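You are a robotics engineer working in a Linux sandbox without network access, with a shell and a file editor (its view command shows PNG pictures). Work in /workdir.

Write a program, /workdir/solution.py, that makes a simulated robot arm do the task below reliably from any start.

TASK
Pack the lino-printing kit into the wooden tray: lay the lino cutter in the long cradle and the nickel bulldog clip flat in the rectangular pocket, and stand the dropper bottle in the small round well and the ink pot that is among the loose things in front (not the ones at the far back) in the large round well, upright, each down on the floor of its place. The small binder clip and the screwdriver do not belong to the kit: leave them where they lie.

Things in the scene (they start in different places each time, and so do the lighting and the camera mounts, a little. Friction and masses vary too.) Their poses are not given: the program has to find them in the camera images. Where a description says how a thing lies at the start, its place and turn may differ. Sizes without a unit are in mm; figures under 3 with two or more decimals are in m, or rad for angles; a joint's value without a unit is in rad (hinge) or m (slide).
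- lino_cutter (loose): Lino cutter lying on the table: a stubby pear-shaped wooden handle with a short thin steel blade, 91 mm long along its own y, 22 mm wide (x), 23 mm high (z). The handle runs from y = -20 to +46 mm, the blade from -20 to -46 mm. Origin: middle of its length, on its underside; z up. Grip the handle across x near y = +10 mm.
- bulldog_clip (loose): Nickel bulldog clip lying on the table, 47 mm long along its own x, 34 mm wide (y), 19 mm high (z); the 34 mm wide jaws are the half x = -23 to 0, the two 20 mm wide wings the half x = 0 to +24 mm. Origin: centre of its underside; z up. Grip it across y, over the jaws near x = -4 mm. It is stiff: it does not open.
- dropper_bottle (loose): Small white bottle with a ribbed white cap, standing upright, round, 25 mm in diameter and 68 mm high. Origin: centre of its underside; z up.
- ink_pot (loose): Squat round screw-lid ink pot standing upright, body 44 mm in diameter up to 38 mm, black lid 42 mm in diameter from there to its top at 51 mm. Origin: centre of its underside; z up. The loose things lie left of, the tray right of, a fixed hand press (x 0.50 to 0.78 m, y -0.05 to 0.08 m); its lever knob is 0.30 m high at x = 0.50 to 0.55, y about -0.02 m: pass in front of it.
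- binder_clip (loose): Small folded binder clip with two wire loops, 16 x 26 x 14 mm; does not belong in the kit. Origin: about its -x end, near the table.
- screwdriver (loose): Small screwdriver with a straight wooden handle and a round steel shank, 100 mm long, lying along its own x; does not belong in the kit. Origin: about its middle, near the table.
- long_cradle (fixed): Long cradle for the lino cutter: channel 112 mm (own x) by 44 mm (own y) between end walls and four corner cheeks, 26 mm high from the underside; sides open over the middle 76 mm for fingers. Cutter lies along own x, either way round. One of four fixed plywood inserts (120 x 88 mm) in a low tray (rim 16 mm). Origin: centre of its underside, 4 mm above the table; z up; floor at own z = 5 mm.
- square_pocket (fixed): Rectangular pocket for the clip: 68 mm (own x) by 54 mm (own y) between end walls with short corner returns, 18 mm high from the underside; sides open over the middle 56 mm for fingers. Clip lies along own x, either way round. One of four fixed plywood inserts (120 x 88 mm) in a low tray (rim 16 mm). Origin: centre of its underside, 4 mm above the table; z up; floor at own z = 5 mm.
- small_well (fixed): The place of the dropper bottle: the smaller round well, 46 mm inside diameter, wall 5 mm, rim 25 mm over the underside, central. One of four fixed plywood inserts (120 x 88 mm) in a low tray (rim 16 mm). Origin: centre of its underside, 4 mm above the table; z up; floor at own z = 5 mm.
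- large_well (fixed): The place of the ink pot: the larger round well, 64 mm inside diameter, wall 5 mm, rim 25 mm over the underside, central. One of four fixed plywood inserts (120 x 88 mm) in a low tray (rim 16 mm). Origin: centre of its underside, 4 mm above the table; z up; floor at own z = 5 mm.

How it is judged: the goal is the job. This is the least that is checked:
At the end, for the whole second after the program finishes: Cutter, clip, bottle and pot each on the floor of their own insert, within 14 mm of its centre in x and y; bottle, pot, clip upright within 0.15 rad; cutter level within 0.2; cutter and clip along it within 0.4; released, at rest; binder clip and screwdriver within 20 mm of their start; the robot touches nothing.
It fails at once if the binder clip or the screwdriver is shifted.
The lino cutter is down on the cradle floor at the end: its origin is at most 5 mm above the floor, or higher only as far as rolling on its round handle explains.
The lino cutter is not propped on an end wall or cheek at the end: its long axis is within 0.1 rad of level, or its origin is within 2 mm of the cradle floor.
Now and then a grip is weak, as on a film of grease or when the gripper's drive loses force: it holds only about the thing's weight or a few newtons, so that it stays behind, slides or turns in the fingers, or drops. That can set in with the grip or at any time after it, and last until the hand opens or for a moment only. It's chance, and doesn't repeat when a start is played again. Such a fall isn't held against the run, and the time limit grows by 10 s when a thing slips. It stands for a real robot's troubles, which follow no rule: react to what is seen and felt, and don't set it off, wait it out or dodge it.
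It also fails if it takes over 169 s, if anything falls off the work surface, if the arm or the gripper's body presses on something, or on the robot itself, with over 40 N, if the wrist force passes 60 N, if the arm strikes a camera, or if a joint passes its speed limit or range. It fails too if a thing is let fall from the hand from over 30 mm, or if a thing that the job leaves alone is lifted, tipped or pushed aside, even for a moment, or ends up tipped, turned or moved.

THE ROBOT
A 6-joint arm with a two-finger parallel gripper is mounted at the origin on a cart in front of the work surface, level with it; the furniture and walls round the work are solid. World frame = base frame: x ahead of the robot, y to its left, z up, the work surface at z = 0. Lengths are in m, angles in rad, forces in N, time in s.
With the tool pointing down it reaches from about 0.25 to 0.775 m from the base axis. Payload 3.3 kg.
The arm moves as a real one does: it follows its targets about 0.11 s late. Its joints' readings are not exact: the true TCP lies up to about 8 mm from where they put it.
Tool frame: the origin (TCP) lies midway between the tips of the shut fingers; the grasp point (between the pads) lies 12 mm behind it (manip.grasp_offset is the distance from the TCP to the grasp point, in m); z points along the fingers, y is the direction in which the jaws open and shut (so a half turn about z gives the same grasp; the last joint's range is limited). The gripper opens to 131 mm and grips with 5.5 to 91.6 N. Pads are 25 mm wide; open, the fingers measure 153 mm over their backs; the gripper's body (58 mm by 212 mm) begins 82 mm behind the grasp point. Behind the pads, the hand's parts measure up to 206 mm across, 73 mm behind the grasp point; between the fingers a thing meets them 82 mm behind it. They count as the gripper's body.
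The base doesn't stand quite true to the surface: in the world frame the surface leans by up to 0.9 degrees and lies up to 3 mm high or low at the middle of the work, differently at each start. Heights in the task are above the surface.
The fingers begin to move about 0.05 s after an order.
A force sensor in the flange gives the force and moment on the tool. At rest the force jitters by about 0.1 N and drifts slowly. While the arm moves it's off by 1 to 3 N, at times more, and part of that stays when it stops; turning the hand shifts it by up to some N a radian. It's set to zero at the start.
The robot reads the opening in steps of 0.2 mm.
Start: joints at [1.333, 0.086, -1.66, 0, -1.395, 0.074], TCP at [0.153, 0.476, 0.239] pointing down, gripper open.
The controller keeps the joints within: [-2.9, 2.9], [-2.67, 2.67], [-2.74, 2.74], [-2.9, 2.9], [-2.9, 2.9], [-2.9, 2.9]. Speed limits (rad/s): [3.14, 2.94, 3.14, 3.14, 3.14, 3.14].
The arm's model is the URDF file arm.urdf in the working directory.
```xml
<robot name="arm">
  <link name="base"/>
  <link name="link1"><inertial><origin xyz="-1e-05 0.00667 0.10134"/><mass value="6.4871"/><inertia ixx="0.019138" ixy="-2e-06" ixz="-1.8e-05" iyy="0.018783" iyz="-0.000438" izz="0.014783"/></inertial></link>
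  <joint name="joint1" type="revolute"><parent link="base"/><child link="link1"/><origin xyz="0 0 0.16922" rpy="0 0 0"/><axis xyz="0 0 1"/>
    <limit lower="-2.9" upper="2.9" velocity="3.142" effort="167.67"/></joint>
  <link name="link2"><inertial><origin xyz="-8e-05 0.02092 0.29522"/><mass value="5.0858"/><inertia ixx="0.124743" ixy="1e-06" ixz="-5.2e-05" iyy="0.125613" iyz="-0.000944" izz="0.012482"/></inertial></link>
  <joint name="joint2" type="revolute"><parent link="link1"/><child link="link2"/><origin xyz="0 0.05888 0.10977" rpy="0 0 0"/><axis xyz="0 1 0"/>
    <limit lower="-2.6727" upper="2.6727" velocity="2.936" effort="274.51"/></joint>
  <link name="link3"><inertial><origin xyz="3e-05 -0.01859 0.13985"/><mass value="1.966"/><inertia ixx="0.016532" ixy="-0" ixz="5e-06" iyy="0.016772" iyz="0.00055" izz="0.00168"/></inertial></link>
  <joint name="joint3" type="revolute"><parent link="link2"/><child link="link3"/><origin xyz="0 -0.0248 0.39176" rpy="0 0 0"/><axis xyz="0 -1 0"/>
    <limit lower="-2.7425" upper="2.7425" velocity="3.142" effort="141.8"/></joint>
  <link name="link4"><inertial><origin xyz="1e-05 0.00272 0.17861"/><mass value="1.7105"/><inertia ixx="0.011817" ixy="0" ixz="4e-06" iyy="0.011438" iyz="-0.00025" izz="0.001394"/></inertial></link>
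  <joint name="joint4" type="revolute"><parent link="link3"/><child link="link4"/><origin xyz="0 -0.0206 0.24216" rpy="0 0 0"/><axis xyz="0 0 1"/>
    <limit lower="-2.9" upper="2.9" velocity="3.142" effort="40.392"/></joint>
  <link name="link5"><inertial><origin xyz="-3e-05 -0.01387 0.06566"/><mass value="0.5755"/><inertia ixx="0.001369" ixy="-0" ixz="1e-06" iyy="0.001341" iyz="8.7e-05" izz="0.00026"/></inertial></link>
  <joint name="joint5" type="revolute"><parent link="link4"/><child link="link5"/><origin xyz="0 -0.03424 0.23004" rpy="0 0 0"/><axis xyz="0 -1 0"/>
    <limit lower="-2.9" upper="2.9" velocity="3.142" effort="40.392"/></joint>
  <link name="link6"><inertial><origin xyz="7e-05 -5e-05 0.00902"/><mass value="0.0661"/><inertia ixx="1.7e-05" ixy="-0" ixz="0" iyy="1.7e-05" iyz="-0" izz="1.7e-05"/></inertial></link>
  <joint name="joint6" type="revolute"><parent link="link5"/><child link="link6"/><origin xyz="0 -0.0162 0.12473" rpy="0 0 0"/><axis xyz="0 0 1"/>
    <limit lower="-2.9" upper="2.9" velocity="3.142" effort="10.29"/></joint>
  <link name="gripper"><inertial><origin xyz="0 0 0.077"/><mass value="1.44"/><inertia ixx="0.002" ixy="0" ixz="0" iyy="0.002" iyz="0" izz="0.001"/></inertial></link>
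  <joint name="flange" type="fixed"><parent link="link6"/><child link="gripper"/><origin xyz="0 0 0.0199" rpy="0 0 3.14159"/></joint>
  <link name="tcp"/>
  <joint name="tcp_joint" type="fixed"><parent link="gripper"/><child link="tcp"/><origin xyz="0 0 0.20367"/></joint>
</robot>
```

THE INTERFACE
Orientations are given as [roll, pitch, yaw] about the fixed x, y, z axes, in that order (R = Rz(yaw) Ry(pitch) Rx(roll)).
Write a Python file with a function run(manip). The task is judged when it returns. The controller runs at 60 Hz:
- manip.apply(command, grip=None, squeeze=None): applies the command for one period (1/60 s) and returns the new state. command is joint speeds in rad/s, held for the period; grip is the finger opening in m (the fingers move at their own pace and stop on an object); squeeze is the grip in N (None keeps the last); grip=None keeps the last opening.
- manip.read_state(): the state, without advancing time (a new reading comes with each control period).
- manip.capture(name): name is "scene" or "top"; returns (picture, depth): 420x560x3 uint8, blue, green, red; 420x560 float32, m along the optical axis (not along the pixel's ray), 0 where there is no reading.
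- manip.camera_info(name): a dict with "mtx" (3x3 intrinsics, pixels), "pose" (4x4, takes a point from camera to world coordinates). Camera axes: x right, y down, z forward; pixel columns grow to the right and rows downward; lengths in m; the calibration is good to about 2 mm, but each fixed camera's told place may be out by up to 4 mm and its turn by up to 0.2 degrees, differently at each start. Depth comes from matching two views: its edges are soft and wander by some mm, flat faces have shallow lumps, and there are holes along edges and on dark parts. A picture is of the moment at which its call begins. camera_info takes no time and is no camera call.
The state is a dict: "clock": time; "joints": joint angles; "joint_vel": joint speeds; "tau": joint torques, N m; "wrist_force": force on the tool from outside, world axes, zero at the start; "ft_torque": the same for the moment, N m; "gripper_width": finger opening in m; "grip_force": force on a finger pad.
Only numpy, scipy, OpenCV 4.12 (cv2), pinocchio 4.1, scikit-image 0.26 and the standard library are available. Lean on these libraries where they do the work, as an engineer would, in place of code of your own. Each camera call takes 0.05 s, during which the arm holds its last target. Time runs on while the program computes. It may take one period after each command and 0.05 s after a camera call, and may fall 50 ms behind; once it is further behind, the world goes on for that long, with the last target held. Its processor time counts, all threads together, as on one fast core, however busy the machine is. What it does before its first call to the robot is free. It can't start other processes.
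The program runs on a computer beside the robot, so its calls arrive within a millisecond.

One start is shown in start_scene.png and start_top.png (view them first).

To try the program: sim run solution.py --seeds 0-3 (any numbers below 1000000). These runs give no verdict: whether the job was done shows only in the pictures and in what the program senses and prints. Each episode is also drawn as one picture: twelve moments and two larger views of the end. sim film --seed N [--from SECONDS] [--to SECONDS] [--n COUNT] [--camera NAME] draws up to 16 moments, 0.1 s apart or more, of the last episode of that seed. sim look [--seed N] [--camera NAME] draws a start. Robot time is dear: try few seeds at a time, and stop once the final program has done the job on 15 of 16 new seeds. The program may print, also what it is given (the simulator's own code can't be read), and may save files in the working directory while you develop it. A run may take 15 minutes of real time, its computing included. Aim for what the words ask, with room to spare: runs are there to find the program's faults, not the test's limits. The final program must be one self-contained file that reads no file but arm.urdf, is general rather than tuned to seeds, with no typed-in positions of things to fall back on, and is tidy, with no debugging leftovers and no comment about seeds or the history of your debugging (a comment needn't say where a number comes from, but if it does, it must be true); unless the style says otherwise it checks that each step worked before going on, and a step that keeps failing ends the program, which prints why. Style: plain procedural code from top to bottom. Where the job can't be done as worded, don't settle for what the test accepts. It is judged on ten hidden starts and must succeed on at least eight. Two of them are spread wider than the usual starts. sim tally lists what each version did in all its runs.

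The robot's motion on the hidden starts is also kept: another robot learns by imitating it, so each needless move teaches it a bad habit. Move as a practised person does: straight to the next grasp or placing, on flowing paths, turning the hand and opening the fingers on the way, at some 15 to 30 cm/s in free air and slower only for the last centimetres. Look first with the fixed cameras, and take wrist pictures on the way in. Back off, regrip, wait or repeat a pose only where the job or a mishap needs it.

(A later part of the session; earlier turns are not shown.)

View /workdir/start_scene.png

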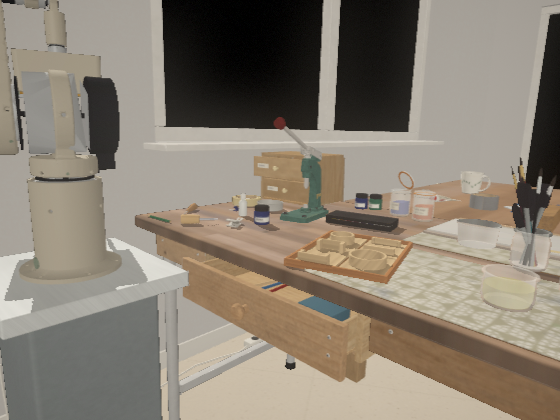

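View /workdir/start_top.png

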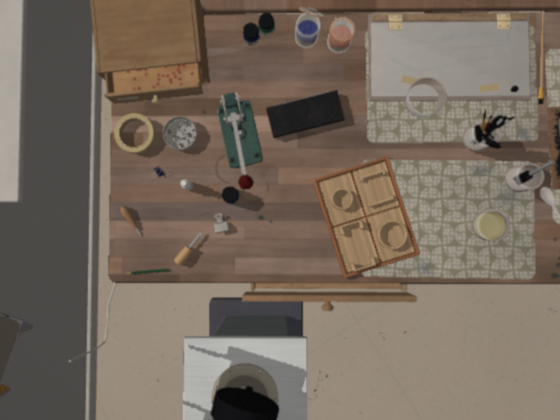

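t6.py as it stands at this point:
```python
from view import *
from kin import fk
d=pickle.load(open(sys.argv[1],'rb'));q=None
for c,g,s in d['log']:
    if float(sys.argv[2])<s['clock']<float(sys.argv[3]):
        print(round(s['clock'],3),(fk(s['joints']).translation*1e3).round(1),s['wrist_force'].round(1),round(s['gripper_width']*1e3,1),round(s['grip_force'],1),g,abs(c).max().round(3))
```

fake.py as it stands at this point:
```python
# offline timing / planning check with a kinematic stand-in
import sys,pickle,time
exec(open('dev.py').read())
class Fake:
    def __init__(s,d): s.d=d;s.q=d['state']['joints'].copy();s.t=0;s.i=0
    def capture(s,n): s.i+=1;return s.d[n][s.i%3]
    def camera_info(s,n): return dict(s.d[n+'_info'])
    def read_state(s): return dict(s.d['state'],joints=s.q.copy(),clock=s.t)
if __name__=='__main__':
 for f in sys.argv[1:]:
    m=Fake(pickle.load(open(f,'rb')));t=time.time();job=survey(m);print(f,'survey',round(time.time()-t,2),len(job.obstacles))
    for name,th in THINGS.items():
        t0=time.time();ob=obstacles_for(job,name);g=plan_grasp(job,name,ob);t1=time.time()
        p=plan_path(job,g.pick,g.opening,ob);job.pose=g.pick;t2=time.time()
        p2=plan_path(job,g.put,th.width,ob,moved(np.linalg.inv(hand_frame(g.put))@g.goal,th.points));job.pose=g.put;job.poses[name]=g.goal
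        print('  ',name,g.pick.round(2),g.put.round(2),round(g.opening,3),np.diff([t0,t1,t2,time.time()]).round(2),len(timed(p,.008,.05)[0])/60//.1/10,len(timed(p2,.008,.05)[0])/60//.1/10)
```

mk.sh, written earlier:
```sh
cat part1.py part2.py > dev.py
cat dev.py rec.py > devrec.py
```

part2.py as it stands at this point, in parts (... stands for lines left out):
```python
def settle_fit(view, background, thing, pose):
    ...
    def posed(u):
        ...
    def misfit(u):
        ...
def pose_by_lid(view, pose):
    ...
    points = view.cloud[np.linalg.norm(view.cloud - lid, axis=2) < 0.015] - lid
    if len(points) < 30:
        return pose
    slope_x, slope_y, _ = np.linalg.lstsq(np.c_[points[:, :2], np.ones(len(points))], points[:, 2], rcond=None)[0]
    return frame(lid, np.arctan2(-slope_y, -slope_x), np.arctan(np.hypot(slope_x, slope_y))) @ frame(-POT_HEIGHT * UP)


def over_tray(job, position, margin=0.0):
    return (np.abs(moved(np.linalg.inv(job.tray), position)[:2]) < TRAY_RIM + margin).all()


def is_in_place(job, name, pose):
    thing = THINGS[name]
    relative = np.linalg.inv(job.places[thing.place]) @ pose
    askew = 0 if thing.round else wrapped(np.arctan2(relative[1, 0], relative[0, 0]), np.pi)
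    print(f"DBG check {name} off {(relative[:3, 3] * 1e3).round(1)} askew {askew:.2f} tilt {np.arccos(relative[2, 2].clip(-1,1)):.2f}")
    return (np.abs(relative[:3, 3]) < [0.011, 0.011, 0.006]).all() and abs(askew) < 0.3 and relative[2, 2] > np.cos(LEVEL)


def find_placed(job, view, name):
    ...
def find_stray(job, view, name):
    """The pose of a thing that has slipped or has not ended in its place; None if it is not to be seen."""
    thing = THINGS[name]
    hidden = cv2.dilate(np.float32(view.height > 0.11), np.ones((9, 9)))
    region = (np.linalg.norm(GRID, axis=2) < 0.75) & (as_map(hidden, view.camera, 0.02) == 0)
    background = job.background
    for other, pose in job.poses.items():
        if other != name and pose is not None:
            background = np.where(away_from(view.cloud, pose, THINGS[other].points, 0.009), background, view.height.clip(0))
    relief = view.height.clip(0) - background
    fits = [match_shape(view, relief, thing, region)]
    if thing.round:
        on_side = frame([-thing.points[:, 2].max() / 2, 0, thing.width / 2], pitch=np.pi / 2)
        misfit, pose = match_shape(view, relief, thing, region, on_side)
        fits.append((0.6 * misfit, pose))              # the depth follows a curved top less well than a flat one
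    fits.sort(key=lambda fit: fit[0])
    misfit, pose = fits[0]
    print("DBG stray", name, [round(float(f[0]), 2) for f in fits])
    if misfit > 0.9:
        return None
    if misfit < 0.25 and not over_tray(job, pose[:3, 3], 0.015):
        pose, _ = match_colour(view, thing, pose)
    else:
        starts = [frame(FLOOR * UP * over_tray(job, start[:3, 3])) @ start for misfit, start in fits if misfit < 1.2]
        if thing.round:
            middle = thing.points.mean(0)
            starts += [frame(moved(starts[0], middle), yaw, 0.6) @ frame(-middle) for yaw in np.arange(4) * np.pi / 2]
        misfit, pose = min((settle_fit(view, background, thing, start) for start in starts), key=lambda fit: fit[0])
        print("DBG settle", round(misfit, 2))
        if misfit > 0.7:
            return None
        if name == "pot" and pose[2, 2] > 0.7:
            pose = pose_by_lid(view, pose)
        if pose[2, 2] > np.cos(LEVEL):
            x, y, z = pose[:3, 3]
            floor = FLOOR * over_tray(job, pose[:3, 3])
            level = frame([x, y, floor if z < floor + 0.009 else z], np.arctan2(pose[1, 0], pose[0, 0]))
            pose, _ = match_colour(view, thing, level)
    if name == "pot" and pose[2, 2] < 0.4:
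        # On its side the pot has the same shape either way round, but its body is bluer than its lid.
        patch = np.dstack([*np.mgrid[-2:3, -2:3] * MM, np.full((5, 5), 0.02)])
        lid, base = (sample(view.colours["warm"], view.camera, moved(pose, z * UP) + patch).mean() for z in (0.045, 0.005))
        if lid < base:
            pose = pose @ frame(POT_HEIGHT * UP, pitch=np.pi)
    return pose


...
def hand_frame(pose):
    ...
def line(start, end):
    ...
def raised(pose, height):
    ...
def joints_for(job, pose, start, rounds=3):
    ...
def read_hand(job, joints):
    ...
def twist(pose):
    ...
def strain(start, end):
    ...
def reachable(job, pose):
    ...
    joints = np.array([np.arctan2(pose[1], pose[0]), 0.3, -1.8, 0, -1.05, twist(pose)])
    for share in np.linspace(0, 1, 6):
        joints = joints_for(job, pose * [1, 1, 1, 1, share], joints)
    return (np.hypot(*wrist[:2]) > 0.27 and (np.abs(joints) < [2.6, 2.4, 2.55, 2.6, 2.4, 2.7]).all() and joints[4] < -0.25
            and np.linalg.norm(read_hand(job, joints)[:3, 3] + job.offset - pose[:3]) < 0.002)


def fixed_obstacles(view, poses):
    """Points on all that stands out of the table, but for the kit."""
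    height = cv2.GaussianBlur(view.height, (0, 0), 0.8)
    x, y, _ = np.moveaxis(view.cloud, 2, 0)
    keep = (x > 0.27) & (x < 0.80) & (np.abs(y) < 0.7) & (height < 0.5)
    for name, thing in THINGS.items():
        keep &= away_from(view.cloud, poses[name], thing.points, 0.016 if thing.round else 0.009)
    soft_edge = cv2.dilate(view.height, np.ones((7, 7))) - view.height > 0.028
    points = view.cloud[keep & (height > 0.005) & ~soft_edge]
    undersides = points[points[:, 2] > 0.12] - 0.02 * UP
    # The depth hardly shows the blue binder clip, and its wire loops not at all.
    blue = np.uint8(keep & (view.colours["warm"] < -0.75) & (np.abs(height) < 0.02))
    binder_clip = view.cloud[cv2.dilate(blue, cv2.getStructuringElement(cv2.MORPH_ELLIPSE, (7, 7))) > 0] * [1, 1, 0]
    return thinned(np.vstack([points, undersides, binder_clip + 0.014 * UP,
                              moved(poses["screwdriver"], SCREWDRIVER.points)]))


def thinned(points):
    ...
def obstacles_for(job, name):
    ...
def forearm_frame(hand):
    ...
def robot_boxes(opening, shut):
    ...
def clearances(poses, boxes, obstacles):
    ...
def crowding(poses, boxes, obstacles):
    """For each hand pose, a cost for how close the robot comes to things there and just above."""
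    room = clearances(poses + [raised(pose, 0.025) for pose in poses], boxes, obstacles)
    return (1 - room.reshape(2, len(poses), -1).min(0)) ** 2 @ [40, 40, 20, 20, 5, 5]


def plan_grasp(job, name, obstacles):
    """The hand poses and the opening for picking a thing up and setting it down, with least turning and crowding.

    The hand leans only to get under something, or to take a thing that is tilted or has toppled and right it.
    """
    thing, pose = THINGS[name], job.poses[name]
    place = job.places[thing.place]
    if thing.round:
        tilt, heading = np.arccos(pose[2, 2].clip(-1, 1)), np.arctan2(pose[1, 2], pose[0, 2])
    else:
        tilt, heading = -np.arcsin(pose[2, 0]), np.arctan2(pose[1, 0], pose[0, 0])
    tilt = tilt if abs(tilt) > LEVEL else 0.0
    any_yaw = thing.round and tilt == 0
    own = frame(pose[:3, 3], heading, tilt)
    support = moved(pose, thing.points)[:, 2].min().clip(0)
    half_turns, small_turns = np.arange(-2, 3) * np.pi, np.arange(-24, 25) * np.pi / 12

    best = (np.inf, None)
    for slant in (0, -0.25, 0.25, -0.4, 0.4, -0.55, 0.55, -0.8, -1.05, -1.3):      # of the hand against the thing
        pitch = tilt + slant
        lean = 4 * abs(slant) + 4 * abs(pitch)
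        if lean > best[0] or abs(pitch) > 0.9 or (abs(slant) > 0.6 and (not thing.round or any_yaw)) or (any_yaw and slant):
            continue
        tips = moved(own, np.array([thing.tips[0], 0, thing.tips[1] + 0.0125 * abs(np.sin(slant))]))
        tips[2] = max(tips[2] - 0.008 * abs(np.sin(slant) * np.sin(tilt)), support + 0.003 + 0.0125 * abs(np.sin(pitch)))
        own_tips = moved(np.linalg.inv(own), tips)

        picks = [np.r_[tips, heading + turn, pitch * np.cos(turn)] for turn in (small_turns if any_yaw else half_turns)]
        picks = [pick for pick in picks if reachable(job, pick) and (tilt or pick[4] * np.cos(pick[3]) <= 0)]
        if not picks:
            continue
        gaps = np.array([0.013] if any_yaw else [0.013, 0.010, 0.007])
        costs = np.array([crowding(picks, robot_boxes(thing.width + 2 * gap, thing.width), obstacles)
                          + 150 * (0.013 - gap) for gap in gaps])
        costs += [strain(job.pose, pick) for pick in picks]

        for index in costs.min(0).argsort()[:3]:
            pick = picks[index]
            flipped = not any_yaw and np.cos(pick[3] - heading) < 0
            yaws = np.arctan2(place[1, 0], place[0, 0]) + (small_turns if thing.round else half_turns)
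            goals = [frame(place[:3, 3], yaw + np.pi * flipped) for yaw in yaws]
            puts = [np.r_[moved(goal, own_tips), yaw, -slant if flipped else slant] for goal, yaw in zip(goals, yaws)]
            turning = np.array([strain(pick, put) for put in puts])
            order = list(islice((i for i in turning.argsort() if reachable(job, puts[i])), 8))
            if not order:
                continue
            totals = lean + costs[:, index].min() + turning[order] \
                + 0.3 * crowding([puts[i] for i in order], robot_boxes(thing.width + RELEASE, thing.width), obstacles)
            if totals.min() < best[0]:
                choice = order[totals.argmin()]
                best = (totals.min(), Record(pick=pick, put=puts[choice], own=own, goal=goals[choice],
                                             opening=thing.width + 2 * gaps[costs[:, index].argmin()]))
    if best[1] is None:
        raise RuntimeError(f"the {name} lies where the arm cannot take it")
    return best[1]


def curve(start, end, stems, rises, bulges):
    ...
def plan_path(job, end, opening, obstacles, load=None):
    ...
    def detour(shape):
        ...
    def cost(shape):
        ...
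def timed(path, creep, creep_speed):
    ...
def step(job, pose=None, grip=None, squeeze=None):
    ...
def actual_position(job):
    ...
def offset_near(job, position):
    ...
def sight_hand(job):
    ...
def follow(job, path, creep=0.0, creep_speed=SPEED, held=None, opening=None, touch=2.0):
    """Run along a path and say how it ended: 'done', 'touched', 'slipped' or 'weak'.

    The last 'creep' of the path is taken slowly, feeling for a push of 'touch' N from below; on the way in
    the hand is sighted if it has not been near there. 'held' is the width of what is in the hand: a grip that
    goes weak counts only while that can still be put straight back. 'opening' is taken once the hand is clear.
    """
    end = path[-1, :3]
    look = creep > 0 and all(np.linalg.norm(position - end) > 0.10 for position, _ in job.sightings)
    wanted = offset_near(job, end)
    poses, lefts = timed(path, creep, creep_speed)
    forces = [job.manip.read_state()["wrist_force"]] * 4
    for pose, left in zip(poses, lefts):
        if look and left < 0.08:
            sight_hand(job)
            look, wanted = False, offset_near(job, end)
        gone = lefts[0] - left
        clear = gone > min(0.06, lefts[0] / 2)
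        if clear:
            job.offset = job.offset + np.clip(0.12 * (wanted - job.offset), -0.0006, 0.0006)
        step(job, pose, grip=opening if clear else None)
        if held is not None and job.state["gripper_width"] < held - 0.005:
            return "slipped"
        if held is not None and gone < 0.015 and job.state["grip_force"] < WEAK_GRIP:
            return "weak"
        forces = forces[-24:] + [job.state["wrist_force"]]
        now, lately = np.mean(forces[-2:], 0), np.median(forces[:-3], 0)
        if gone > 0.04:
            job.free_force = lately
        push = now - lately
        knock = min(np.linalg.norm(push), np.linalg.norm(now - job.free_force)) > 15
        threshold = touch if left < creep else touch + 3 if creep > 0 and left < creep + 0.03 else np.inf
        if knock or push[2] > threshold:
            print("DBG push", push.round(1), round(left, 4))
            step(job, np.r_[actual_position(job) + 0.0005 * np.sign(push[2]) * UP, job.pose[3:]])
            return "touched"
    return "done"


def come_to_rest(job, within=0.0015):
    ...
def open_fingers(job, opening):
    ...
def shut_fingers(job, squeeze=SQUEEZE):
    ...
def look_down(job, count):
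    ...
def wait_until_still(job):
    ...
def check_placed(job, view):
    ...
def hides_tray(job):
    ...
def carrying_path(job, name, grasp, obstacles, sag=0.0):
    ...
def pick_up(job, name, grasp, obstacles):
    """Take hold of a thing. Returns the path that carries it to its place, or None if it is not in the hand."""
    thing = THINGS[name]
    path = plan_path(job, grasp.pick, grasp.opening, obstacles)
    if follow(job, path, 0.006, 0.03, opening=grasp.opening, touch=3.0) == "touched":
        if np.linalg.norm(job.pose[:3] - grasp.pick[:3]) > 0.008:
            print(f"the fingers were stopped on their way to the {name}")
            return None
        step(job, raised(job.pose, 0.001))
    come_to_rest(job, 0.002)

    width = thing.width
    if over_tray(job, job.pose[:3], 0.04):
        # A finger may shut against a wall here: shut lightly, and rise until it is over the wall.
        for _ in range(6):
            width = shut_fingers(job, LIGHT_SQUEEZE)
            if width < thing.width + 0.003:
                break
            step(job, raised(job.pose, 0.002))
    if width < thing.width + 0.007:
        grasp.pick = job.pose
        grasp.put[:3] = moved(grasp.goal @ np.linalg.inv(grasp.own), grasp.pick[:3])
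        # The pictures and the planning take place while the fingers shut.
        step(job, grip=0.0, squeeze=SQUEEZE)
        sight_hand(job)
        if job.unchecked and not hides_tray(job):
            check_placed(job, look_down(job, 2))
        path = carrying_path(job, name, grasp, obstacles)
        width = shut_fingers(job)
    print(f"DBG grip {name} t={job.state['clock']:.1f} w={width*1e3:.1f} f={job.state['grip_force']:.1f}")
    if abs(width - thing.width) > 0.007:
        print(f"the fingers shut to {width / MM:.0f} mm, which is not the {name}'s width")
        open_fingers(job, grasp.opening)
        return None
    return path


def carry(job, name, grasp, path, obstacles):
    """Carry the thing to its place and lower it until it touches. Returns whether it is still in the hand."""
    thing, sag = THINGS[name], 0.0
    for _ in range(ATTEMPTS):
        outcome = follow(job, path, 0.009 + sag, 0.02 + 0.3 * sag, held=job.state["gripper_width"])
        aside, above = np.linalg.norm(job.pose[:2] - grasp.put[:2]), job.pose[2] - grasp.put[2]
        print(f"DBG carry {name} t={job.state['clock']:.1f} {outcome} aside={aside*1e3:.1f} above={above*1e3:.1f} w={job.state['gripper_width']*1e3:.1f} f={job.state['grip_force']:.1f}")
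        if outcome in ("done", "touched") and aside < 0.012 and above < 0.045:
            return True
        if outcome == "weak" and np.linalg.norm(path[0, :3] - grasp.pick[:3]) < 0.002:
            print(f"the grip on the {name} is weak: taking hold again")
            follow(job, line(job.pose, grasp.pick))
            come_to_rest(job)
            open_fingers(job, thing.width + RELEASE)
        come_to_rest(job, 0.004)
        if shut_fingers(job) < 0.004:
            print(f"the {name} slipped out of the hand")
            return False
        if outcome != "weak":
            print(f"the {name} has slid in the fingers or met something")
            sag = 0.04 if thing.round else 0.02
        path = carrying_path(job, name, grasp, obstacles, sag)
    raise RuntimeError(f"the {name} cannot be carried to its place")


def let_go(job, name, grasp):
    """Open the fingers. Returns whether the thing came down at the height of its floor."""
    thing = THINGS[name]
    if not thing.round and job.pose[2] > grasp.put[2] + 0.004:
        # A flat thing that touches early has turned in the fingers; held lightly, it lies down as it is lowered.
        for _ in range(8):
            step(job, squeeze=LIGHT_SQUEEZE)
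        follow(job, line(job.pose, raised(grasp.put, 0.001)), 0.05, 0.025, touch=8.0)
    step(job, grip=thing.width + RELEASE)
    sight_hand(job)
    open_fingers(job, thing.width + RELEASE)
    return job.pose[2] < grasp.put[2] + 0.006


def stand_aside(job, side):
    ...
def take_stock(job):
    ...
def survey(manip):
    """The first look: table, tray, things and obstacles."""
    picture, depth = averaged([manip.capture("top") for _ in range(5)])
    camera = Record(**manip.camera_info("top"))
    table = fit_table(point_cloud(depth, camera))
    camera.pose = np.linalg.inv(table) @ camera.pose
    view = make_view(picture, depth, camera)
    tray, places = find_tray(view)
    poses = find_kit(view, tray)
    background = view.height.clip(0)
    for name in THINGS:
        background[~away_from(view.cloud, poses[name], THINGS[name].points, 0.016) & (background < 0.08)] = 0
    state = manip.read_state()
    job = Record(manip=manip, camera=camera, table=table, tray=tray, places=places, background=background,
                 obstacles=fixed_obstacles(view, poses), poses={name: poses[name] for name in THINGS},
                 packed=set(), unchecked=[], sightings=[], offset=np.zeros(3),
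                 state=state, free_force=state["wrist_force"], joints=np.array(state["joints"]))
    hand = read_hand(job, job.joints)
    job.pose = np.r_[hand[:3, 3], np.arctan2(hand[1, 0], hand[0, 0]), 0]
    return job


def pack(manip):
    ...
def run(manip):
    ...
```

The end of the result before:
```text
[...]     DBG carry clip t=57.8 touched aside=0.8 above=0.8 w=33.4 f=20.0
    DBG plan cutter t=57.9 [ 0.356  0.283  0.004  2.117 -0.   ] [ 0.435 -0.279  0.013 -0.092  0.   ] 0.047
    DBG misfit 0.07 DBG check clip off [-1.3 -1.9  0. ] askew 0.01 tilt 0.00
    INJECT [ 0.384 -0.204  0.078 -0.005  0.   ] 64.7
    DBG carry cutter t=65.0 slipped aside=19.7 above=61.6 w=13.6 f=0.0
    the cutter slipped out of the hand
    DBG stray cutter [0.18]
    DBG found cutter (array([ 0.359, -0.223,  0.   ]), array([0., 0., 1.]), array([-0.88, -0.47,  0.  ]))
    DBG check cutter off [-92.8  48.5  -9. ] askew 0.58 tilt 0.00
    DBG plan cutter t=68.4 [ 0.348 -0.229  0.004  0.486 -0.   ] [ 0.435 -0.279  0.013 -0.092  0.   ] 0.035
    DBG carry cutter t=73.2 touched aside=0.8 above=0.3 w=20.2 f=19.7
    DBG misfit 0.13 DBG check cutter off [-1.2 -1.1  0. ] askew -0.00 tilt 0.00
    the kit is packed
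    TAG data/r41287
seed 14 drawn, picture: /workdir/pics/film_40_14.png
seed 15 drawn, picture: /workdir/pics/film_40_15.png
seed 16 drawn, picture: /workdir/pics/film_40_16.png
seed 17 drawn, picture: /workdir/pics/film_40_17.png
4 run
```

```bash
cd /workdir; python t6.py data/r39432.pkl 63.7 65 | awk 'NR%2'; echo; python t6.py data/r38625.pkl 24.3 25.6 | awk 'NR%3==0'; echo;  python t6.py data/r38625.pkl 6.35 6.7; sim film --seed 14 --from 23.5 --to 26 --n 4
```

View /workdir/pics/film_40_14.png

```text

24.35 [ 480.9 -449.1   24.9] [ 4.2 -1.6 -6.1] 61.7 5.9 0.0 0.0
24.4 [ 480.5 -448.6   25.8] [ 5.9  1.6 -7. ] 60.8 5.9 0.0 0.0
24.45 [ 480.1 -448.    27.1] [ 8.9  5.2 -6.6] 59.5 5.8 0.0 0.0
24.5 [ 480.6 -447.3   28.4] [11.8  7.5 -5.3] 56.4 5.7 0.0 0.0
24.55 [ 481.3 -446.7   29.2] [13.   7.6 -5.7] 53.6 5.8 0.0 0.0
24.6 [ 481.7 -446.5   29.5] [12.9  6.2 -6.9] 52.6 6.0 0.0 0.0
24.65 [ 481.8 -446.4   29.5] [13.   5.1 -6.4] 52.4 6.0 0.06999999999999999 0.0
24.7 [ 481.5 -446.4   29.8] [ 2.7  3.1 -2.5] 53.3 1.4 0.06999999999999999 0.0
24.75 [ 480.  -445.9   31.1] [ 0.7  2.7 -0.2] 60.3 0.0 0.06999999999999999 0.0
24.8 [ 479.4 -446.1   32. ] [ 0.5  2.  -0.1] 66.5 0.0 None 0.037
24.85 [ 479.5 -446.3   32.8] [ 0.6  1.6 -0.3] 68.9 0.0 None 0.037
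24.9 [ 479.6 -446.5   34. ] [ 0.   1.4 -0.2] 69.6 0.0 None 0.106
24.95 [ 479.7 -446.6   36.1] [ 0.3  1.1 -0.6] 69.9 0.0 None 0.158
25.0 [ 479.7 -446.8   39.5] [ 0.6  1.8 -0.3] 69.9 0.0 None 0.211
25.05 [ 479.6 -447.1   44.7] [ 0.7  1.5 -1. ] 70.1 0.0 None 0.267
25.1 [ 479.3 -447.5   51.7] [ 0.5  1.8 -1.4] 70.1 0.0 None 0.326
25.15 [ 479.  -448.1   60.6] [ 0.4  0.7 -1.2] 70.1 0.0 None 0.31
25.2 [ 478.7 -448.7   71. ] [-0.4  1.2 -1. ] 70.1 0.0 None 0.235
25.25 [ 478.7 -449.3   81.7] [ 0.2  1.9 -0.2] 70.1 0.0 None 0.154
25.3 [ 479.1 -449.8   91.4] [0.5 1.4 0.9] 70.1 0.0 None 0.137
25.35 [ 479.2 -450.1   99.1] [0.5 0.7 0.7] 70.1 0.0 None 0.361
25.4 [ 479.  -450.1  104.7] [ 0.4  0.7 -0.3] 70.1 0.0 None 0.725
25.45 [ 477.8 -448.8  109.3] [ 2.  -0.8  0.3] 70.1 0.0 None 1.001
25.5 [ 474.8 -444.9  112.7] [-0.  -0.4  0. ] 70.1 0.0 None 1.217
25.55 [ 471.8 -439.2  114.6] [ 0.2 -0.9 -0.1] 70.1 0.0 None 1.391

6.358 [ 502.4 -346.2   88.3] [-0.3  0.7  0.9] 27.9 0.0 0.028024 0.197
6.375 [ 503.3 -346.6   86.3] [-0.1  0.3  0.5] 27.9 0.0 0.028024 0.184
6.392 [ 504.1 -346.9   84.2] [0.1 0.1 0.3] 27.9 0.0 0.0 0.173
6.408 [ 504.9 -347.1   82. ] [0.5 0.7 0.6] 27.9 0.0 None 0.168
6.425 [ 505.6 -347.2   79.8] [0.2 0.2 0.7] 28.1 0.0 None 0.163
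6.442 [ 506.3 -347.2   77.6] [-1.4  4.2 20.2] 27.0 13.5 None 0.159
6.458 [ 507.6 -347.3   76.6] [ 0.8  9.8 72.2] 25.4 35.9 None 1.323
6.475 [ 509.2 -347.7   76.2] [ 3.2 11.5 88. ] 23.0 44.9 0.041 0.0
6.542 [ 511.6 -349.    77.4] [-0.   3.3 13.1] 19.7 6.6 0.041 0.0
6.558 [ 511.6 -349.2   77.7] [0.5 0.6 6.7] 22.0 3.5 0.041 0.0
6.575 [ 511.4 -349.2   77.9] [0.7 1.2 4.6] 24.9 2.1 0.041 0.0
6.592 [ 511.1 -349.2   78. ] [0.  0.6 3.1] 28.1 1.4 0.041 0.0
6.608 [ 510.7 -349.1   78.1] [0.  1.1 2.1] 31.4 0.8 0.041 0.0
6.625 [ 510.4 -348.9   78.1] [0.  1.5 1.4] 34.3 0.6 0.041 0.0
6.642 [ 510.  -348.8   78. ] [-0.1  1.4  1.2] 36.3 0.5 0.041 0.0
6.658 [ 509.7 -348.6   77.9] [0.1 1.2 1.6] 37.6 0.6 None 0.049
6.675 [ 509.4 -348.5   77.9] [0.  1.6 1.5] 38.6 0.7 None 0.049
6.692 [ 509.1 -348.3   77.8] [0.1 1.5 1.5] 39.3 0.9 None 0.049
picture: /workdir/pics/part_1_14.png
```

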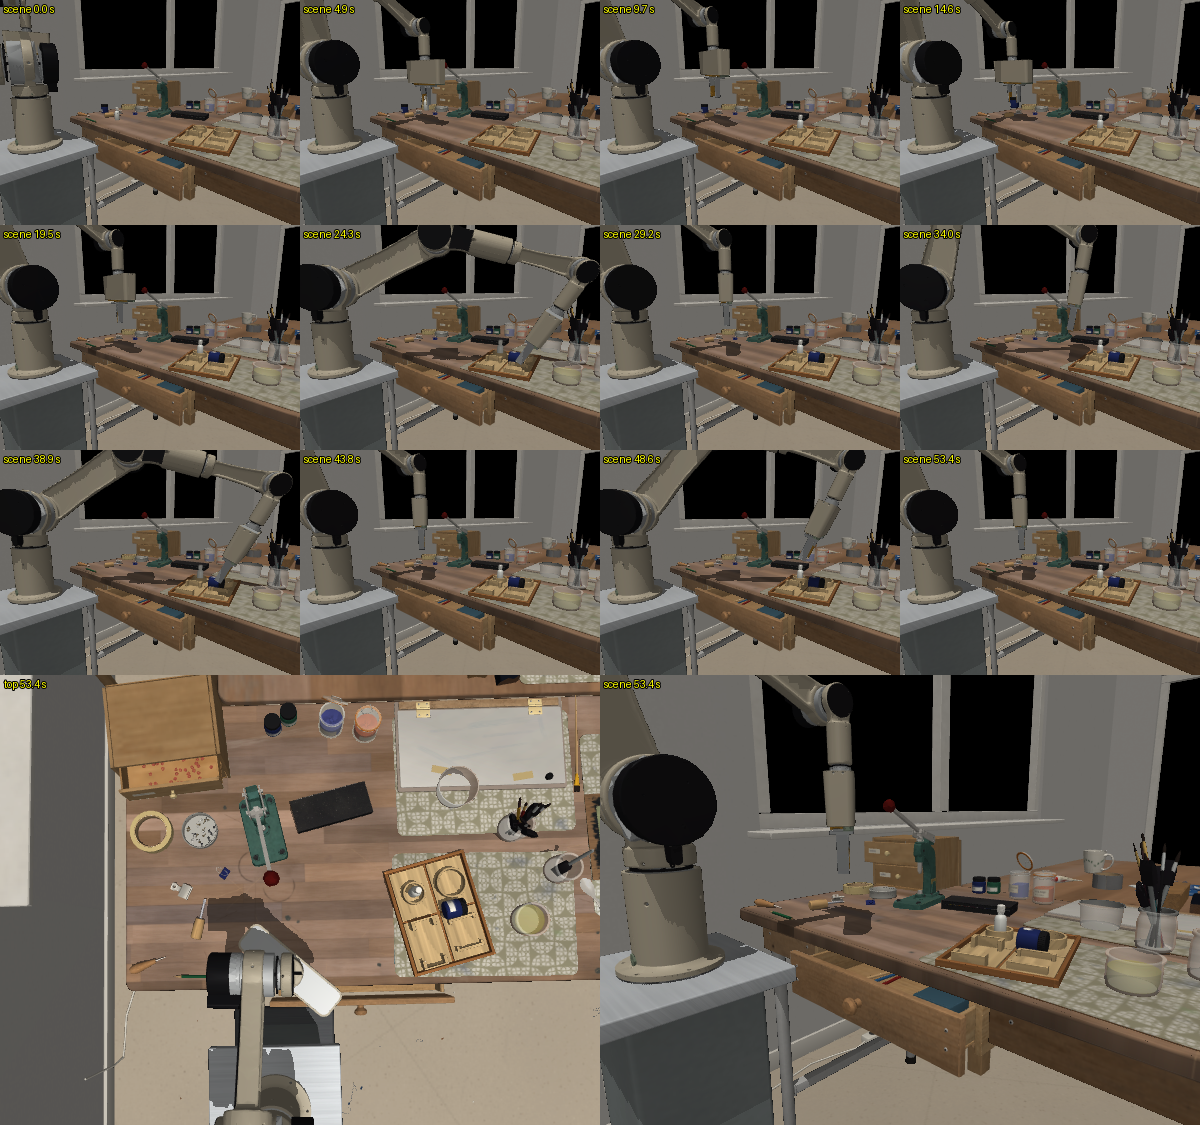

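```bash
cd /workdir; python t6.py data/r39432.pkl 60 70 | tail -32; echo; python t6.py data/r39760.pkl 10 20 | tail -22
```

```text
62.325 [ 531.8 -415.9   57.4] [ 2.1 -2.8  0.9] 47.0 0.0 0.047 0.236
62.342 [ 531.7 -416.5   55.9] [ 2.2 -2.9  0.7] 47.0 0.0 0.047 0.244
62.358 [ 531.5 -416.8   54.3] [ 1.4 -2.1  0.8] 47.0 0.0 0.047 0.237
62.375 [ 531.4 -417.    52.7] [ 1.1 -2.   0.8] 47.0 0.0 0.047 0.225
62.392 [ 531.5 -417.3   51.1] [-0.2 -1.9 -0.7] 47.0 0.0 0.047 0.213
62.408 [ 531.9 -417.7   49.6] [ 0.6 -1.6 -0.1] 47.0 0.0 0.047 0.202
62.425 [ 532.5 -418.2   48.1] [ 0.5 -1.8  1.2] 47.0 0.0 0.047 0.192
62.442 [ 533.1 -418.6   46.7] [ 0.5 -1.4  0.9] 47.0 0.0 0.047 0.182
62.458 [ 533.6 -419.    45.2] [ 1.1 -1.8  1.2] 47.0 0.0 0.047 0.173
62.475 [ 534.  -419.3   43.6] [ 1.1 -2.2  1.4] 47.0 0.0 0.047 0.165
62.492 [ 534.3 -419.5   42. ] [ 0.7 -1.8  1.2] 47.0 0.0 0.047 0.156
62.508 [ 534.5 -419.6   40.3] [ 1.3 -1.9  1.1] 47.0 0.0 0.047 0.147
62.525 [ 534.5 -419.7   38.6] [ 1.2 -2.6  1. ] 47.0 0.0 0.047 0.141
62.542 [ 534.5 -419.7   36.9] [ 1.3 -2.5  0.9] 47.0 0.0 0.047 0.135
62.558 [ 534.4 -419.7   35.2] [ 1.5 -2.1  1.1] 47.0 0.0 0.047 0.125
62.575 [ 534.2 -419.7   33.5] [ 0.8 -1.9  0.9] 47.0 0.0 0.047 0.121
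62.592 [ 534.1 -419.6   31.8] [ 0.6 -2.   0.3] 47.0 0.0 0.047 0.115
62.608 [ 533.9 -419.6   30.2] [ 1.3 -1.7  0.3] 47.0 0.0 0.047 0.108
62.625 [ 533.8 -419.6   28.6] [ 0.9 -1.8  0.3] 47.0 0.0 0.047 0.105
62.642 [ 533.7 -419.5   27.1] [ 1.2 -1.8 -0.2] 47.0 0.0 0.047 0.097
62.658 [ 533.6 -419.5   25.7] [ 1.  -1.6  0.4] 47.0 0.0 0.047 0.094
62.675 [ 533.5 -419.5   24.4] [ 1.1 -1.3  0.1] 47.0 0.0 0.047 0.088
62.692 [ 533.5 -419.5   23.1] [ 1.3 -1.5 -0.1] 47.0 0.0 0.047 0.084
62.708 [ 533.5 -419.5   21.9] [ 1.5 -2.   0.2] 47.0 0.0 0.047 0.081
62.725 [ 533.5 -419.6   21. ] [-2.3  5.1 33.4] 47.0 19.7 0.047 0.074
62.742 [ 533.5 -419.7   20.8] [-3.3 11.1 52. ] 46.9 25.2 None 0.711
62.758 [ 533.5 -419.7   20.7] [-0.9 12.2 54.2] 46.9 27.2 None 0.044
62.775 [ 533.5 -419.8   20.7] [-2.5 13.1 47.2] 46.9 23.3 None 0.044
62.792 [ 533.5 -419.8   20.7] [-3.7 13.4 41.7] 46.9 20.6 None 0.044
62.808 [ 533.5 -419.8   20.8] [-4.2 12.8 35.6] 46.9 17.5 None 0.044
62.825 [ 533.5 -419.8   20.9] [-2.8 11.1 28.7] 46.9 14.0 None 0.074
62.842 [ 533.5 -419.8   21.1] [-1.7  9.6 22.4] 46.9 10.8 None 0.345

13.017 [ 384.8 -349.2   59.9] [-3.1  2.7 -0.4] 51.1 0.0 0.051000000000000004 0.264
13.033 [ 385.2 -349.4   58.1] [-2.1  3.1 -0.2] 51.1 0.0 0.051000000000000004 0.25
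13.05 [ 385.5 -349.4   56.2] [-2.5  3.3 -0.6] 51.1 0.0 0.051000000000000004 0.238
13.067 [ 385.6 -349.3   54.2] [-2.7  4.  -0.4] 51.1 0.0 0.051000000000000004 0.228
13.083 [ 385.6 -349.2   52.3] [-2.8  3.9 -0.7] 51.1 0.0 0.051000000000000004 0.219
13.1 [ 385.5 -349.1   50.3] [-2.6  3.7 -1.3] 51.1 0.0 0.051000000000000004 0.204
13.117 [ 385.4 -349.    48.4] [-2.7  4.1 -1.4] 51.1 0.0 0.051000000000000004 0.196
13.133 [ 385.1 -348.9   46.6] [-2.9  3.9 -1.1] 51.1 0.0 0.051000000000000004 0.189
13.15 [ 384.9 -348.8   44.8] [-2.5  3.3 -1.1] 51.1 0.0 0.051000000000000004 0.175
13.167 [ 384.7 -348.7   43.1] [-2.9  3.6 -1.1] 51.1 0.0 0.051000000000000004 0.171
13.183 [ 384.5 -348.6   41.5] [-2.9  3.9 -0.8] 51.1 0.0 0.051000000000000004 0.159
13.2 [ 384.3 -348.6   40. ] [-2.3  4.  -0.7] 51.1 0.0 0.051000000000000004 0.154
13.217 [ 384.2 -348.6   38.6] [-2.6  3.7 -1.2] 51.1 0.0 0.051000000000000004 0.144
13.233 [ 384.1 -348.6   37.3] [-2.4  4.6 -1. ] 51.1 0.0 0.051000000000000004 0.141
13.25 [ 384.1 -348.7   36.2] [-5.   8.4 15.2] 51.1 8.7 0.051000000000000004 0.129
13.267 [ 384.3 -348.9   35.5] [-11.8  16.4  41.7] 51.1 20.0 None 1.082
13.283 [ 384.5 -349.2   34.9] [-11.   16.7  43.1] 51.1 27.4 None 0.067
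13.3 [ 384.6 -349.4   34.7] [-10.9  20.8  46.3] 51.1 30.7 None 0.067
13.317 [ 384.6 -349.4   34.6] [-5.3 13.8 32.8] 51.1 28.1 None 0.067
13.333 [ 384.6 -349.4   34.7] [-5.1 11.9 26.9] 51.1 25.6 None 0.067
13.35 [ 384.6 -349.5   34.8] [-3.9  9.3 17.3] 51.1 21.0 None 0.113
13.367 [ 384.7 -349.5   35. ] [-3.3 10.3 12.1] 51.1 14.2 None 0.738
```

```bash
cd /workdir; python - <<'E'
s=open('part2.py').read()
def rep(a,b,new):
    global s
    i=s.index(a);j=s.index(b,i);s=s[:i]+new+s[j:]
def sub(a,b):
    global s
    assert a in s,a
    s=s.replace(a,b)
sub("def fixed_obstacles(view, poses):","def fixed_obstacles(view, tray, places, poses):")
sub("fixed_obstacles(view, poses), poses=","fixed_obstacles(view, tray, places, poses),\n                 poses=")
sub("    for name, thing in THINGS.items():\n        keep","    keep &= ~over_tray(tray, view.cloud, 0.012)\n    for name, thing in THINGS.items():\n        keep")
sub("""    return thinned(np.vstack([points, undersides, binder_clip + 0.014 * UP,
""","""    # The tray's thin walls are known better from their sizes than from the depth.
    x, y = np.mgrid[-131:132:2, -99:100:2].reshape(2, -1) * MM
    rim = np.c_[x, y, np.full(len(x), 0.016)][(np.abs(np.c_[x, y]) > TRAY_RIM - 0.003).any(1)]
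    walls = [moved(tray, rim)]
    for name, place in places.items():
        tops = np.c_[x, y, insert_walls(name, x, y)]
        walls.append(moved(place, tops[tops[:, 2] > 0]))
    return thinned(np.vstack([points, undersides, binder_clip + 0.014 * UP, *walls,
""")
rep("def over_tray","def is_in_place",'''def over_tray(tray, points, margin=0.0):
    return (np.abs(moved(np.linalg.inv(tray), points)[..., :2]) < TRAY_RIM + margin).all(-1)


''')
s=s.replace("over_tray(job, ","over_tray(job.tray, ")
sub("""    return (1 - room.reshape(2, len(poses), -1).min(0)) ** 2 @ [40, 40, 20, 20, 5, 5]""","""    lacking = 1 - room.reshape(2, len(poses), -1).min(0)
    return lacking ** 2 @ [40, 40, 20, 20, 4, 4] + 8 * (lacking ** 12).sum(1)""")
rep("    for slant in (0, -0.25","        own_tips =",'''    slants = [0] if any_yaw else [0, -0.25, 0.25, -0.4, 0.4, -0.55, 0.55] + [-0.8, -1.05, -1.3] * thing.round
    shifts = [0] if thing.round else [0, 0.007, -0.012]
    for shift, slant in product(shifts, slants):       # of the hand along the thing and against it
        pitch = tilt + slant
        awkward = 4 * abs(slant) + 4 * abs(pitch) + 300 * abs(shift)
        if awkward > best[0] or abs(pitch) > 0.9:
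            continue
        tips = moved(own, np.array([thing.tips[0] + shift, 0, thing.tips[1] + 0.0125 * abs(np.sin(slant))]))
        tips[2] = max(tips[2] - 0.008 * abs(np.sin(slant) * np.sin(tilt)), support + 0.003 + 0.0125 * abs(np.sin(pitch)))
''')
sub("totals = lean +","totals = awkward +")
sub("        costs += [strain(job.pose, pick) for pick in picks]\n","""        costs += [strain(job.pose, pick) + 6 * any(np.allclose(hand_frame(pick)[:3, 2:], hand[:3, 2:], atol=[0.1, 0.005])
                                                   for hand in job.blocked) for pick in picks]
""")
sub("unchecked=[], ","unchecked=[], blocked=[], ")
sub("""        if held is not None and job.state["gripper_width"] < held - 0.005:
""","""        if held is not None and job.state["gripper_width"] < held - 0.005:
            step(job, raised(job.pose, max(actual_position(job)[2] - job.pose[2], 0)))
""")
sub("""job.pose[3:]])
            return "touched\"""","""job.pose[3:]])
            for _ in range(12):
                if np.linalg.norm(job.state["wrist_force"] - lately) > 25:
                    step(job)
            return "touched\"""")
rep("    path = plan_path(job, grasp.pick, grasp.opening, obstacles)\n    if follow","    if width < thing.width + 0.007:",'''    among_walls = over_tray(job.tray, grasp.pick[:3], 0.04)
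    path = plan_path(job, grasp.pick, grasp.opening, obstacles)
    if follow(job, path, 0.028 if among_walls else 0.006, 0.03, opening=grasp.opening, touch=3.0) == "touched":
        short = np.linalg.norm(job.pose[:3] - grasp.pick[:3])
        for _ in range(10):
            step(job, raised(job.pose, 0.0001))
        if short > (0.013 if thing.round else 0.007):
            print(f"the fingers were stopped on their way to the {name}")
            job.blocked.append(hand_frame(grasp.pick))
            return None
    come_to_rest(job, 0.002)

    width = thing.width
    if among_walls:
        # A finger may shut against a wall: shut lightly, and rise until it is over the wall.
        width = shut_fingers(job, LIGHT_SQUEEZE)
        while width > thing.width + 0.002 and job.pose[2] < grasp.pick[2] + (0.02 if thing.round else 0.009):
            step(job, raised(job.pose, 0.012 * DT))
            width = job.state["gripper_width"]
        width = shut_fingers(job, LIGHT_SQUEEZE)
''')
sub("""        open_fingers(job, grasp.opening)
        return None""","""        open_fingers(job, grasp.opening)
        return None""")
sub("        if outcome == \"weak\" and","        if outcome == \"weak\" and")
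sub("return job.pose[2] < grasp.put[2] + 0.006","return job.pose[2] < grasp.put[2] + 0.008")
open('part2.py','w').write(s)
E
sh mk.sh; export OMP_NUM_THREADS=1;  python fake.py data/s{0,10}.pkl | grep -v DBG
(cat devrec.py inj.py; echo "WIDTHS=[.0242,.0434,.0334,.0205];SPAN=(.68,.85)") > devinj.py; sim run devinj.py --seeds 14-16 > out.txt; grep -v -E "DBG (sight|path|grip|push|settle|stray)|printed" out.txt
```

```text
data/s0.pkl survey 0.97 3369
   bottle [0.46 0.33 0.03 0.79 0.  ] [ 0.51 -0.45  0.03 -0.6   0.  ] 0.051 [0.03 0.01 0.07] 2.3 4.3
   pot [0.55 0.21 0.03 0.52 0.  ] [ 0.54 -0.37  0.03 -0.34  0.  ] 0.07 [0.03 0.11 0.13] 4.2 3.9
   clip [ 0.46  0.21  0.   -0.57 -0.  ] [ 0.4  -0.42  0.01 -0.34  0.  ] 0.06 [0.01 0.07 0.02] 3.7 3.6
   cutter [0.34 0.28 0.   1.25 0.  ] [ 0.44 -0.33  0.01 -0.34  0.  ] 0.047 [0.01 0.01 0.01] 3.8 3.5
data/s10.pkl survey 0.84 3527
   bottle [0.52 0.19 0.03 0.52 0.  ] [ 0.39 -0.44  0.03 -0.77  0.  ] 0.051 [0.02 0.01 0.04] 2.7 3.7
   pot [0.39 0.19 0.03 0.52 0.  ] [ 0.51 -0.47  0.03 -0.77  0.  ] 0.07 [0.02 0.01 0.01] 3.8 3.7
   clip [ 0.55  0.11  0.01  0.47 -0.55] [ 0.53 -0.38  0.02 -0.25 -0.55] 0.06 [0.14 0.49 0.51] 3.7 3.6
   cutter [0.57 0.23 0.   1.5  0.  ] [ 0.42 -0.35  0.01 -0.25  0.  ] 0.047 [0.01 0.12 0.14] 4.4 3.9
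seed 14: ran (9.06 s, 0.16 s of it while the program computed)
  peaks (forces smoothed over 0.04 s; joint_speed as a share of its limit): {'wrist_N': 19.95, 'joint_speed': 0.24}
    DBG plan bottle t=0.4 [0.426 0.097 0.026 0.262 0.   ] [ 0.51  -0.344  0.035 -0.532  0.   ] 0.051000000000000004
    INJECT [ 0.48  -0.322  0.1   -0.529  0.   ] 5.9
    DBG carry bottle t=6.3 slipped aside=2.2 above=52.5 w=15.1 f=20.6
    the bottle has slid in the fingers or met something
    DBG carry bottle t=7.0 touched aside=2.1 above=47.8 w=15.1 f=20.2
    the bottle has slid in the fingers or met something
    DBG carry bottle t=7.2 touched aside=2.6 above=47.5 w=15.1 f=20.0
    the bottle has slid in the fingers or met something
    DBG carry bottle t=7.5 touched aside=2.9 above=47.3 w=15.1 f=20.0
    the bottle has slid in the fingers or met something
    DBG carry bottle t=7.7 touched aside=3.2 above=47.2 w=15.1 f=20.0
    the bottle has slid in the fingers or met something
    stopped: the bottle cannot be carried to its place
    TAG data/r38625
seed 15: ran (36.91 s, 0.39 s of it while the program computed)
  peaks (forces smoothed over 0.04 s; joint_speed as a share of its limit): {'wrist_N': 11.96, 'joint_speed': 0.32}
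    DBG plan bottle t=0.5 [0.381 0.259 0.026 0.524 0.   ] [ 0.42  -0.355  0.035 -0.842  0.   ] 0.051000000000000004
    INJECT [ 0.413 -0.253  0.101 -0.768  0.   ] 5.7
    DBG carry bottle t=6.1 slipped aside=19.7 above=66.5 w=10.1 f=0.0
    the bottle slipped out of the hand
    DBG found bottle (array([ 0.566, -0.244,  0.012]), array([-0., -1.,  0.]), array([-0., -0., -1.]))
    DBG check bottle off [103.9 151.3   3.5] askew 0.00 tilt 1.57
    DBG plan bottle t=9.2 [ 0.566 -0.28   0.009 -1.571  0.521] [ 0.417 -0.356  0.046 -2.675 -1.05 ] 0.051000000000000004
    DBG carry bottle t=17.0 touched aside=0.3 above=4.9 w=23.5 f=20.0
    DBG plan pot t=17.2 [ 0.449  0.236  0.026 -0.785  0.   ] [ 0.509 -0.482  0.035 -1.89   0.   ] 0.06999999999999999
    DBG misfit 0.06 DBG check bottle off [ 4.7 -2.8  0. ] askew 0.00 tilt 0.00
    INJECT [ 0.353 -0.389  0.1   -1.826  0.   ] 25.8
    DBG carry pot t=26.2 slipped aside=121.3 above=69.9 w=33.1 f=0.0
    the pot slipped out of the hand
    DBG found pot None
    DBG found pot None
    DBG found pot None
    DBG found pot None
    stopped: the pot is nowhere to be seen
    TAG data/r39432
seed 16: ran (72.92 s, 0.85 s of it while the program computed)
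  peaks (forces smoothed over 0.04 s; joint_speed as a share of its limit): {'wrist_N': 11.91, 'joint_speed': 0.51}
    DBG plan bottle t=0.5 [ 0.518  0.087  0.026 -0.524  0.   ] [ 0.527 -0.408  0.035 -1.415  0.   ] 0.051000000000000004
    INJECT [ 0.428 -0.331  0.1   -1.363  0.   ] 6.5
    DBG carry bottle t=6.9 slipped aside=46.9 above=70.5 w=13.6 f=0.0
    the bottle slipped out of the hand
    DBG found bottle (array([ 0.41 , -0.398,  0.013]), array([ 0.86, -0.28,  0.42]), array([ 0.4 , -0.13, -0.91]))
    DBG check bottle off [-118.    -2.7    4.1] askew 0.00 tilt 1.14
    DBG plan bottle t=10.9 [ 0.435 -0.406  0.024 -0.318  0.887] [ 0.529 -0.408  0.037 -0.106 -0.25 ] 0.051000000000000004
    DBG carry bottle t=18.4 touched aside=0.6 above=1.6 w=22.8 f=20.0
    DBG plan pot t=18.6 [0.474 0.273 0.026 1.047 0.   ] [ 0.414 -0.302  0.035 -0.106  0.   ] 0.06999999999999999
    DBG misfit 0.09 DBG check bottle off [ 1.1 -4.7  0. ] askew 0.00 tilt 0.00
    INJECT [ 0.379 -0.162  0.099  0.031  0.   ] 25.4
    DBG carry pot t=25.8 slipped aside=50.6 above=68.1 w=32.9 f=0.0
    the pot slipped out of the hand
    DBG found pot (array([ 0.415, -0.173,  0.022]), array([0.94, 0.34, 0.  ]), array([ 0.,  0., -1.]))
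    DBG check pot off [-12.3 128.5  13. ] askew 0.00 tilt 1.57
    DBG plan pot t=29.2 [ 0.45  -0.161  0.015  0.349  0.521] [ 0.418 -0.297  0.046  0.941 -1.05 ] 0.06999999999999999
    DBG carry pot t=36.4 touched aside=0.3 above=0.1 w=43.3 f=20.0
    DBG plan clip t=36.6 [ 0.39   0.263  0.004  1.73  -0.   ] [ 0.542 -0.316  0.013 -0.106  0.   ] 0.06
    DBG misfit 0.02 DBG check pot off [ 0.2 -0.6  0. ] askew 0.00 tilt 0.00
    INJECT [ 0.494 -0.264  0.079 -0.076  0.   ] 43.6
    DBG carry clip t=44.0 slipped aside=8.6 above=63.7 w=23.0 f=0.0
    the clip slipped out of the hand
    DBG found clip (array([ 0.499, -0.29 ,  0.017]), array([-0.73,  0.19,  0.66]), array([-0.64,  0.17, -0.75]))
    DBG check clip off [-40.1  21.7   8.2] askew -0.15 tilt 0.85
    DBG plan clip t=47.8 [ 0.495 -0.288  0.025 -0.254 -0.304] [ 0.54  -0.316  0.017 -0.106  0.55 ] 0.06
    DBG carry clip t=54.2 touched aside=0.3 above=5.6 w=33.4 f=19.8
    DBG plan cutter t=54.7 [ 0.409  0.09   0.004  0.234 -0.   ] [ 0.392 -0.393  0.013 -0.106  0.   ] 0.047
    DBG misfit 0.07 DBG check clip off [ 0.2 -3.3  0. ] askew 0.01 tilt 0.00
    INJECT [ 0.339 -0.379  0.079 -0.106  0.   ] 60.8
    DBG carry cutter t=61.2 slipped aside=5.2 above=51.9 w=9.7 f=0.0
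    the cutter slipped out of the hand
    DBG found cutter None
    DBG found cutter None
    DBG found cutter None
    DBG found cutter None
    stopped: the cutter is nowhere to be seen
    TAG data/r39760
seed 14 drawn, picture: /workdir/pics/film_43_14.png
seed 15 drawn, picture: /workdir/pics/film_43_15.png
seed 16 drawn, picture: /workdir/pics/film_43_16.png
3 run
```

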